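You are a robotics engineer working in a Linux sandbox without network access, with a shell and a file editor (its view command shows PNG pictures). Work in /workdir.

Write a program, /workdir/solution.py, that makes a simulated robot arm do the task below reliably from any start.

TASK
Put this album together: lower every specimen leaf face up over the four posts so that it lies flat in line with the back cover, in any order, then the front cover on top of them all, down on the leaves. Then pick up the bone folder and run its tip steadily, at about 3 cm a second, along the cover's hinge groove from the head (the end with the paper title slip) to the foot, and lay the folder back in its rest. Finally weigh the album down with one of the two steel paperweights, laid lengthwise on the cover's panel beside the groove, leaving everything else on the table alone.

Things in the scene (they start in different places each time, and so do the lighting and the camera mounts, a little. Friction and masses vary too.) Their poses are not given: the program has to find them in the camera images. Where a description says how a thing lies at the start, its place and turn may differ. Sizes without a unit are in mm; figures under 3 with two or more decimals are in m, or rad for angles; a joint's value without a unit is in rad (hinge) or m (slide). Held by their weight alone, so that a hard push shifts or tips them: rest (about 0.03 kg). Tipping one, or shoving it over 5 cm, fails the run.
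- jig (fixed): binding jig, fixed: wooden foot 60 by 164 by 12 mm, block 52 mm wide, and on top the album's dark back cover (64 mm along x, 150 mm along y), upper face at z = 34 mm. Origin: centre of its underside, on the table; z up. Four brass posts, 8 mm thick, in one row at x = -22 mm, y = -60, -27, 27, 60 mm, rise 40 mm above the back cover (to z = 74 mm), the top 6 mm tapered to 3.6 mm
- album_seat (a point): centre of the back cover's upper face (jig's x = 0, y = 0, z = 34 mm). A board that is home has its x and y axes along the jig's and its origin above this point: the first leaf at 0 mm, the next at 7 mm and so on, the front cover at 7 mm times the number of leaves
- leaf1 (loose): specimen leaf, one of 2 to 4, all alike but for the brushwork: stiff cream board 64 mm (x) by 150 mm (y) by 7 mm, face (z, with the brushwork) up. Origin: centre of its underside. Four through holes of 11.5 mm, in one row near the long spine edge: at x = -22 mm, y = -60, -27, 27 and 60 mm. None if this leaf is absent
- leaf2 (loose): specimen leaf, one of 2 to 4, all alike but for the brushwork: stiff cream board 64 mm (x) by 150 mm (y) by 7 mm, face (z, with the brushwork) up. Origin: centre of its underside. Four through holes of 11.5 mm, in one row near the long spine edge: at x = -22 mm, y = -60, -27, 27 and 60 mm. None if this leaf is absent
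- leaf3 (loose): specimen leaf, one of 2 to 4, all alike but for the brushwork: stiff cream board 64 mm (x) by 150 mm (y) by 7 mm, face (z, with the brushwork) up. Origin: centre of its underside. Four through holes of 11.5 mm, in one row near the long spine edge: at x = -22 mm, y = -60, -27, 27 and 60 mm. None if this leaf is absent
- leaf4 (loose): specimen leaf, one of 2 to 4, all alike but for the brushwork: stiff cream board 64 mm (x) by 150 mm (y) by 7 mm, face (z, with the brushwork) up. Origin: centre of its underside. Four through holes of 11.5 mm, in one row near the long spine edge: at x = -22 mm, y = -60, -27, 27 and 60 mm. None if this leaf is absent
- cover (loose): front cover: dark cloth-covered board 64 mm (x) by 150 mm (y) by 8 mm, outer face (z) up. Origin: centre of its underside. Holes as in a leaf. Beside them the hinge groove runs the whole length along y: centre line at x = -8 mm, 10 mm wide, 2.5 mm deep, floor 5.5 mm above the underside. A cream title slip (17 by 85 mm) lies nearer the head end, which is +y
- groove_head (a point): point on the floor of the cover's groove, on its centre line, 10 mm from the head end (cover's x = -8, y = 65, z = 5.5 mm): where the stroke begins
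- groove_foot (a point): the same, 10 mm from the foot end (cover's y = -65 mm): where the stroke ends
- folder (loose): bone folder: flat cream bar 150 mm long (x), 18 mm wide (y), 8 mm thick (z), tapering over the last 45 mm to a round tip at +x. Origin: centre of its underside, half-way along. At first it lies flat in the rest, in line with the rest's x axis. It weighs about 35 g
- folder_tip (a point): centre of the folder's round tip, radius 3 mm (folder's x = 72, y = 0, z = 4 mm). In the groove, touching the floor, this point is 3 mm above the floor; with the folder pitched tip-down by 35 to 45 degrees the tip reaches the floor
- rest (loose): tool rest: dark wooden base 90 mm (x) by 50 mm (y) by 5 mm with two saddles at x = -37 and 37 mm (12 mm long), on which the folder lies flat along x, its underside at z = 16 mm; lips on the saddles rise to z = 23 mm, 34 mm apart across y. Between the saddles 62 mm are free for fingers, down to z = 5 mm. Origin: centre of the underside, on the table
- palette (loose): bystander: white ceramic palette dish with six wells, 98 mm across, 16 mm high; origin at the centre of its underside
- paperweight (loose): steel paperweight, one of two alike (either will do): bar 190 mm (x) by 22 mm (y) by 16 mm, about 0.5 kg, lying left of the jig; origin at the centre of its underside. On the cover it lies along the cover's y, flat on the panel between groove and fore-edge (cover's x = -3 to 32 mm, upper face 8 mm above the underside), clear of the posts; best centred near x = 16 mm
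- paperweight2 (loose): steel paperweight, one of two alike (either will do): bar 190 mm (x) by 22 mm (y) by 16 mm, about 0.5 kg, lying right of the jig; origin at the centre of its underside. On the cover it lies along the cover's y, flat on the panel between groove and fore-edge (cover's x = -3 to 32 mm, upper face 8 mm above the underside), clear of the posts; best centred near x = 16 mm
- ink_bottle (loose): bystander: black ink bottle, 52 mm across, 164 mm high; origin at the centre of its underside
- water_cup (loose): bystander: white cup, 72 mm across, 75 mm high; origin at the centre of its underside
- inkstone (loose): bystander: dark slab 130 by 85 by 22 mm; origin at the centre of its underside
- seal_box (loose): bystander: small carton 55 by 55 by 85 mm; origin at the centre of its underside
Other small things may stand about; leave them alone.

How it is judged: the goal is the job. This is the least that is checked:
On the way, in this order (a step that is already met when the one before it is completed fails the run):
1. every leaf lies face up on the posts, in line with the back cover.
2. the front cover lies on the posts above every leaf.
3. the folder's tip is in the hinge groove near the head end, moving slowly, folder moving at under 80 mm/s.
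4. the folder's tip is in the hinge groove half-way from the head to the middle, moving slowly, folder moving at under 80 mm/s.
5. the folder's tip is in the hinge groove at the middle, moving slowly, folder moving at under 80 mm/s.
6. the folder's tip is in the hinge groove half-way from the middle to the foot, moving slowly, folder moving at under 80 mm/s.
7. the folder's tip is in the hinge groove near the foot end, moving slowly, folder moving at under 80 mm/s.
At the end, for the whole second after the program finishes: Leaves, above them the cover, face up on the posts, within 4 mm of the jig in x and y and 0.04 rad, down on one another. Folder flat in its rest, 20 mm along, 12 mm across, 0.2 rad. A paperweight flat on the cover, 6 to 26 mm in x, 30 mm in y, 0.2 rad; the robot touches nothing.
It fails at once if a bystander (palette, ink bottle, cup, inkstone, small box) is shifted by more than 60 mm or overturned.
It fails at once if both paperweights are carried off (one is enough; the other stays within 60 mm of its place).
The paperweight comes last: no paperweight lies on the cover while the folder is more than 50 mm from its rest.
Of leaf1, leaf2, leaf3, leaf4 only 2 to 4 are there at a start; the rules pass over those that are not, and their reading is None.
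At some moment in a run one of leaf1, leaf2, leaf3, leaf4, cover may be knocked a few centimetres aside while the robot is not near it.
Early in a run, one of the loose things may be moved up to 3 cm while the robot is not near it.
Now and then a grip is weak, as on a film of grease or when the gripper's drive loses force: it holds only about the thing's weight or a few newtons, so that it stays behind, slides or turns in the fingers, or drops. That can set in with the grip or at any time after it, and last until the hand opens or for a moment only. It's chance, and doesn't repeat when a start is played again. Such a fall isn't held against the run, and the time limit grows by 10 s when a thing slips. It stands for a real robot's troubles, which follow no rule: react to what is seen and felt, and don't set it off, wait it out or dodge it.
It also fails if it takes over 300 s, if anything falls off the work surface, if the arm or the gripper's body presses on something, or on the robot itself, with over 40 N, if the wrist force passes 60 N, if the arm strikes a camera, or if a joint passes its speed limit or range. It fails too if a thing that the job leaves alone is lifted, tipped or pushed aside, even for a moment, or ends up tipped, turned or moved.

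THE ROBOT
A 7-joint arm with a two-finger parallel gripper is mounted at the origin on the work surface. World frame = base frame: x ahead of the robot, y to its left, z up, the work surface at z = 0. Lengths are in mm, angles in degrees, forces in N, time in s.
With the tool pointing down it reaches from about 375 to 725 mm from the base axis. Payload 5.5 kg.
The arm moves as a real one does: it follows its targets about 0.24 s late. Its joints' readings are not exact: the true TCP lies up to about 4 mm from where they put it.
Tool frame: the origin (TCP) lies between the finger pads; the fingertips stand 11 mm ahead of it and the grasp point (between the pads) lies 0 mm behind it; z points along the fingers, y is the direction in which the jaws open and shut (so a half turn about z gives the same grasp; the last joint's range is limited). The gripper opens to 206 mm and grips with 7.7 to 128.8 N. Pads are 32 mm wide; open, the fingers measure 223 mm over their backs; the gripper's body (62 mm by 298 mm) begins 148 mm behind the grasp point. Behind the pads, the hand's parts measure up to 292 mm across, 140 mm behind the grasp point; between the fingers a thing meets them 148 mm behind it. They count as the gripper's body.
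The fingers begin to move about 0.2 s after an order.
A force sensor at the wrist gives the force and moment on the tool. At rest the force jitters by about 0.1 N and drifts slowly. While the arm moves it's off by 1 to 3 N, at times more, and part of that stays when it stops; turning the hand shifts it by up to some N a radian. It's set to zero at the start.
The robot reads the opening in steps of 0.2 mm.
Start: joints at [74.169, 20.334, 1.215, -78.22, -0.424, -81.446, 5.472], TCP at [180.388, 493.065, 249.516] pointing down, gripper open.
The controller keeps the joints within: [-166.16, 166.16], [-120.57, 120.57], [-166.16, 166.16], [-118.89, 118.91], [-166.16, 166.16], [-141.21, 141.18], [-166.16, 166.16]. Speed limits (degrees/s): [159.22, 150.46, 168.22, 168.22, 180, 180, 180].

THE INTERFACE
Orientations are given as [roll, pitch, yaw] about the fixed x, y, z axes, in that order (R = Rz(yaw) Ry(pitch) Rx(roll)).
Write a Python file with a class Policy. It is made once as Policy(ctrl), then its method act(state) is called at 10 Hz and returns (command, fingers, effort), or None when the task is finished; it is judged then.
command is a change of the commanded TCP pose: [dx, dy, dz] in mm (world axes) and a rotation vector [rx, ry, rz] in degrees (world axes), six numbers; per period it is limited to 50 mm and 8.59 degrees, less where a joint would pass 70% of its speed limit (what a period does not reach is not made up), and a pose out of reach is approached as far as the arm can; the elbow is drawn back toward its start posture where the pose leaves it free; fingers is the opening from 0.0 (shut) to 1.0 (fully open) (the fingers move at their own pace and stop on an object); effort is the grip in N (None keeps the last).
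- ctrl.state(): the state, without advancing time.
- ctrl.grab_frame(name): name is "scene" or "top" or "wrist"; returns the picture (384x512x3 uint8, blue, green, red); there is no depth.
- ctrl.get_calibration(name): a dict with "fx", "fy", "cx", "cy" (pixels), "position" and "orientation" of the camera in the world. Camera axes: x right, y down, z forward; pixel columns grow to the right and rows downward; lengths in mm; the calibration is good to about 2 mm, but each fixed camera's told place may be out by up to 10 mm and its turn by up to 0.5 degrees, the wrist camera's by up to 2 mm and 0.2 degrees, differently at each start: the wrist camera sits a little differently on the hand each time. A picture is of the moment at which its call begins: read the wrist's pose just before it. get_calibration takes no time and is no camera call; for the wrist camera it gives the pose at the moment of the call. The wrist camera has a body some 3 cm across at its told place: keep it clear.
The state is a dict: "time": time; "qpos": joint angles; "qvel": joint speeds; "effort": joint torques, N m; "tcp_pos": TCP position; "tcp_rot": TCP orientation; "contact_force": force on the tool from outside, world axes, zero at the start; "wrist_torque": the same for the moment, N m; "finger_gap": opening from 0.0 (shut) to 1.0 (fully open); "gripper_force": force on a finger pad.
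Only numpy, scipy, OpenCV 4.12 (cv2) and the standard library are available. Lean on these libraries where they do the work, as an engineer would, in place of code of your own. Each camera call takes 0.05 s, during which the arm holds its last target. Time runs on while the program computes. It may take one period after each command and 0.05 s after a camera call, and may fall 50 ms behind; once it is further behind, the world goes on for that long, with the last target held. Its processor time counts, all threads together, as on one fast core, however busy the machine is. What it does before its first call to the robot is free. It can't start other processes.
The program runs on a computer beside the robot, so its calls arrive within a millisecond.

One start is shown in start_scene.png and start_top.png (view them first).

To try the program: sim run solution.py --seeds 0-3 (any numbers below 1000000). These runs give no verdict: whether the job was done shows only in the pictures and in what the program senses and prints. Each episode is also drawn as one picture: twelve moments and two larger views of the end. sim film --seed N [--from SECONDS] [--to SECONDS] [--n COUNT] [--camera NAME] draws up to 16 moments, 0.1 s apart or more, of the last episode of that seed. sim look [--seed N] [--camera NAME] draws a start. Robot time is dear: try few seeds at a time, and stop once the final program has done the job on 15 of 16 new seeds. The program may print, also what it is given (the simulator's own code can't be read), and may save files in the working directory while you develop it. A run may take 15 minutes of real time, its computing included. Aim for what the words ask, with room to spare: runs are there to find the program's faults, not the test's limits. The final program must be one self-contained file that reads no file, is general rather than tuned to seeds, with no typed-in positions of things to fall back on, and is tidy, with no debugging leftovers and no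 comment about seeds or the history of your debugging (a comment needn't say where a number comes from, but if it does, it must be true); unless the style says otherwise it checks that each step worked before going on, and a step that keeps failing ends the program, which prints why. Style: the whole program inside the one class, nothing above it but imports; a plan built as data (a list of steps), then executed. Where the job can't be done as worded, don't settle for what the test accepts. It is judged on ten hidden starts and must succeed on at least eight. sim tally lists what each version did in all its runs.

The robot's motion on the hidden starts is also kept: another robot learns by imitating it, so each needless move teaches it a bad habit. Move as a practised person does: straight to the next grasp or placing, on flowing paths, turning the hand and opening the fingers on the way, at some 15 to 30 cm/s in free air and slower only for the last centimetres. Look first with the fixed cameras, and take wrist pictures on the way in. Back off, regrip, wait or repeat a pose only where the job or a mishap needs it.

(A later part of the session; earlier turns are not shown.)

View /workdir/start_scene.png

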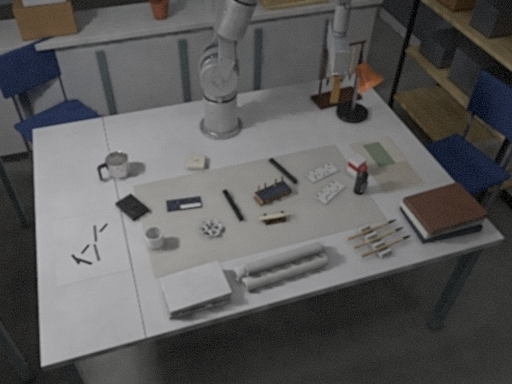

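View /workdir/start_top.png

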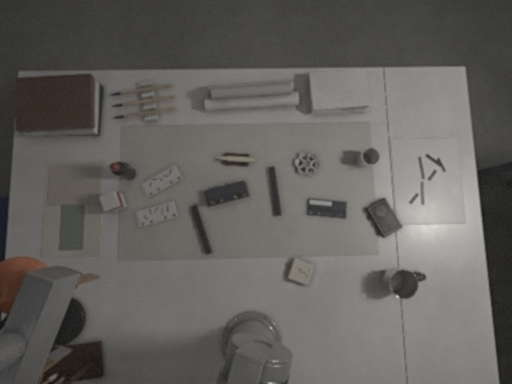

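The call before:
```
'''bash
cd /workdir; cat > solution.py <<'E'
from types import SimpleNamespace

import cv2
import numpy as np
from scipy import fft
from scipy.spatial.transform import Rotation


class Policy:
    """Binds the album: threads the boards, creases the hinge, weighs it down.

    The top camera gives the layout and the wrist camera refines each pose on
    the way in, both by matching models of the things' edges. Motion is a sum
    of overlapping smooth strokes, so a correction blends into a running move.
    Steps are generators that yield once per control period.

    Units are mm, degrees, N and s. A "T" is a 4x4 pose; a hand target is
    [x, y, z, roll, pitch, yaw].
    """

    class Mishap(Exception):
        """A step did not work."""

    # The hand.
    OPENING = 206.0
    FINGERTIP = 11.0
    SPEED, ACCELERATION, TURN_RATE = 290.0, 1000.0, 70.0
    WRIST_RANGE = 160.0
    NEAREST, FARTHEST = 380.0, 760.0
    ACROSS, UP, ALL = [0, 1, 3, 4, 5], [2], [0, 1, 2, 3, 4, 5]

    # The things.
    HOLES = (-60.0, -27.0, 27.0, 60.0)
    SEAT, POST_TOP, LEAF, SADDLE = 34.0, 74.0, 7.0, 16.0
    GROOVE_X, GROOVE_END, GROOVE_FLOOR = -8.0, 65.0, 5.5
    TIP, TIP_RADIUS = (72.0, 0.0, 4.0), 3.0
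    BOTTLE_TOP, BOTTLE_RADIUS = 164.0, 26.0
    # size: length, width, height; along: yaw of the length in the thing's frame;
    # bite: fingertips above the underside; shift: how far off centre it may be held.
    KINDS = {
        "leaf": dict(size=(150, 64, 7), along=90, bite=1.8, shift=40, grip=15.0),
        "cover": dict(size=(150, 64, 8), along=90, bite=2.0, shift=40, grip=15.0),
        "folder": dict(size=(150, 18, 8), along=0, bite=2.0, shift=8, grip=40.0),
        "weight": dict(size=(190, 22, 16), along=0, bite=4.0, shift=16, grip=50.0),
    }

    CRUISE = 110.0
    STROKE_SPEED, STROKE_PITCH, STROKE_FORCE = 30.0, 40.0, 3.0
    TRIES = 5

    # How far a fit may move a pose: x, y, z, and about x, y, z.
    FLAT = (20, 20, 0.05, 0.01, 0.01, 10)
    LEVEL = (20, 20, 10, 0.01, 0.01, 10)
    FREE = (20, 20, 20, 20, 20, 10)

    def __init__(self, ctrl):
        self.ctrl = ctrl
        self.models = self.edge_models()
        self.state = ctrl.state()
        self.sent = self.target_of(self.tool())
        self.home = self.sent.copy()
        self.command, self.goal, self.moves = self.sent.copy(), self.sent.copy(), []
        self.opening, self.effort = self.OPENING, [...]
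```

View /workdir/m0.png

```text
0 0.31 4 ['0.97/12', '0.99/12', '0.97/11', '0.98/13', '0.19/10', '0.41/5'] None [-17, 4, 94]
1 0.31 3 ['0.93/10', '0.95/11', '0.96/13', '-0.38/4', '0.04/12'] [596. 376. 164.] [16, -16, 88]
2 0.31 3 ['0.95/12', '0.95/11', '0.93/8', '0.50/10', '-0.18/4', '0.17/4', '0.42/9'] [658. 417. 164.] [-16, 15, 72]
3 0.30 3 ['0.95/11', '0.94/11', '0.90/10', '-0.09/3', '0.37/4', '0.33/3', '0.23/5'] [696. 444. 164.] [1, -21, 77]
4 0.30 4 ['0.97/11', '0.97/13', '0.94/9', '0.95/11', '0.30/4', '0.38/4'] [633. 433. 164.] [-15, 10, 78]
5 0.29 3 ['0.98/12', '0.97/9', '0.97/11', '0.14/6', '0.25/13', '0.09/7', '0.23/8', '0.01/5'] [644. 389. 164.] [-8, -8, 74]
6 0.29 4 ['0.98/13', '0.97/12', '0.97/12', '0.95/9', '0.20/12', '0.58/8', '0.22/6'] [635. 445. 164.] [-5, -7, 86]
7 0.29 4 ['0.97/13', '0.98/11', '0.97/12', '0.93/11', '0.31/9', '0.44/9'] [640. 413. 164.] [-11, -8, 97]
8 0.29 4 ['0.99/12', '0.96/13', '0.98/11', '0.95/10', '0.22/8', '0.25/2', '0.36/4'] [648. 398. 164.] [8, -6, 82]
9 0.29 4 ['0.97/14', '0.94/13', '0.96/9', '-0.14/17', '0.64/10', '0.06/5'] [632. 405. 164.] [10, 12, 102]
10 0.29 3 ['0.93/8', '0.94/9', '0.93/10', '0.30/2', '-0.07/10', '0.38/2'] None [-14, -4, 97]
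11 0.30 2 ['0.95/13', '0.96/12', '0.16/2', '0.12/3', '0.19/7', '0.31/3'] [657. 373. 164.] [-17, 9, 79]
12 0.29 4 ['0.97/11', '0.97/13', '0.97/12', '0.19/2', '0.41/18', '0.23/9', '0.61/7', '0.15/7'] None [-12, 4, 77]
13 0.29 3 ['0.97/9', '0.96/9', '0.96/11', '0.35/6', '0.18/7', '0.53/2', '0.31/3'] None [-8, 12, 76]
14 0.30 4 ['0.98/13', '0.98/11', '0.97/9', '0.97/10', '0.44/3', '0.16/7'] None [11, 0, 92]
15 0.29 3 ['0.97/11', '0.96/9', '0.94/10', '0.37/3', '0.28/5', '0.59/15'] None [-17, 6, 86]
16 0.30 4 ['0.98/12', '0.98/11', '0.91/8', '0.98/13', '0.19/3'] [643. 350. 164.] [-14, 1, 98]
17 0.30 3 ['0.97/10', '0.90/14', '0.79/17', '0.13/3', '0.35/5', '-0.05/16', '0.32/2'] None [-6, 15, 93]
18 0.31 4 ['0.96/10', '0.97/13', '0.89/10', '0.92/7', '0.25/4', '-0.10/2', '0.57/14'] [683. 363. 164.] [-16, -4, 93]
19 0.31 3 ['0.97/11', '0.96/8', '0.97/15', '-0.06/15', '0.40/6', '0.34/2'] [669. 454. 164.] [-15, 7, 91]
20 0.31 3 ['0.98/11', '0.94/8', '0.90/9', '0.21/2', '0.14/3', '0.02/2', '0.06/2', '0.31/11'] None [0, -10, 104]
21 0.30 2 ['0.97/10', '0.96/11', '-0.10/12', '0.07/7', '0.32/9', '0.34/13', '0.00/7', '0.46/11'] None [-14, -13, 79]
22 0.30 4 ['0.98/12', '0.97/11', '0.98/11', '0.97/10', '0.50/14', '0.31/6', '0.30/8', '-0.24/5'] [632. 417. 164.] [5, 6, 97]
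23 0.30 4 ['0.95/13', '0.96/11', '0.95/10', '0.93/11', '0.24/18', '0.55/5', '0.01/4', '0.16/8'] [691. 387. 164.] [-15, 10, -101]
24 0.30 2 ['0.96/9', '0.97/11', '0.12/2', '0.02/2', '-0.21/9', '0.08/5', '0.15/5'] None [-2, -11, 74]
25 0.30 3 ['0.96/10', '0.96/12', '0.94/10', '-0.10/7', '-0.12/3', '0.20/9', '0.21/7', '-0.23/4'] None [-4, -11, 103]
26 0.29 3 ['0.93/11', '0.93/6', '0.13/5', '0.13/4', '0.23/3', '0.18/2', '0.60/8', '-0.13/18'] [683. 404. 164.] [5, -1, 77]
27 0.29 3 ['0.96/12', '0.96/11', '0.07/10', '0.09/7', '0.58/7', '0.62/13'] [667. 391. 164.] [-8, 0, 76]
28 0.29 2 ['0.97/13', '0.93/9', '0.24/9', '0.56/7', '0.30/6', '0.34/5', '0.42/9'] [631. 410. 164.] [1, -18, 103]
29 0.29 2 ['0.97/13', '0.97/11', '0.55/9', '0.17/16', '0.31/7', '0.34/17', '0.55/8'] [585. 401. 164.] [-7, -2, 88]
30 0.29 2 ['0.97/14', '0.98/10', '0.34/8', '0.30/2', '0.44/13', '0.16/9'] None [4, 6, 80]
31 0.29 2 ['0.97/12', '0.96/11', '0.17/3', '0.03/16', '-0.09/20', '0.33/14', '0.01/19', '0.23/5'] None [-2, 0, 81]
32 0.29 3 ['0.98/11', '0.98/11', '0.98/14', '0.18/5', '0.36/27', '0.42/10', '0.13/3', '-0.20/7'] [653. 450. 164.] [-5, 18, 97]
33 0.29 4 ['0.96/12', '0.97/10', '0.98/12', '0.90/8', '0.52/14', '0.20/19', '0.61/6'] [606. 422. 164.] [-10, 8, 87]
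34 0.29 3 ['0.94/9', '0.95/9', '0.96/8', '0.23/9', '0.47/10', '0.38/8', '-0.07/2'] None [4, -1, 102]
35 0.29 4 ['0.96/10', '0.97/9', '0.98/13', '0.82/7', '0.13/11', '0.58/5', '0.51/5'] [614. 395. 164.] [16, -8, 101]
36 0.29 4 ['0.98/12', '0.96/10', '0.94/10', '-0.14/4', '0.61/6', '-0.28/4', '0.24/4', '0.39/12'] None [-5, 15, 100]
37 0.29 4 ['0.98/11', '0.97/11', '0.97/10', '0.98/11', '-0.13/20', '0.31/23', '0.32/13', '0.52/11'] [597. 417. 164.] [7, 1, 78]
38 0.29 3 ['0.98/13', '0.97/12', '0.97/12', '0.33/10', '0.36/6', '-0.24/11'] None [3, -4, 85]
39 0.29 3 ['0.96/10', '0.96/9', '0.94/11', '0.24/4', '0.07/2', '0.20/2'] None [-6, -18, 82]
```

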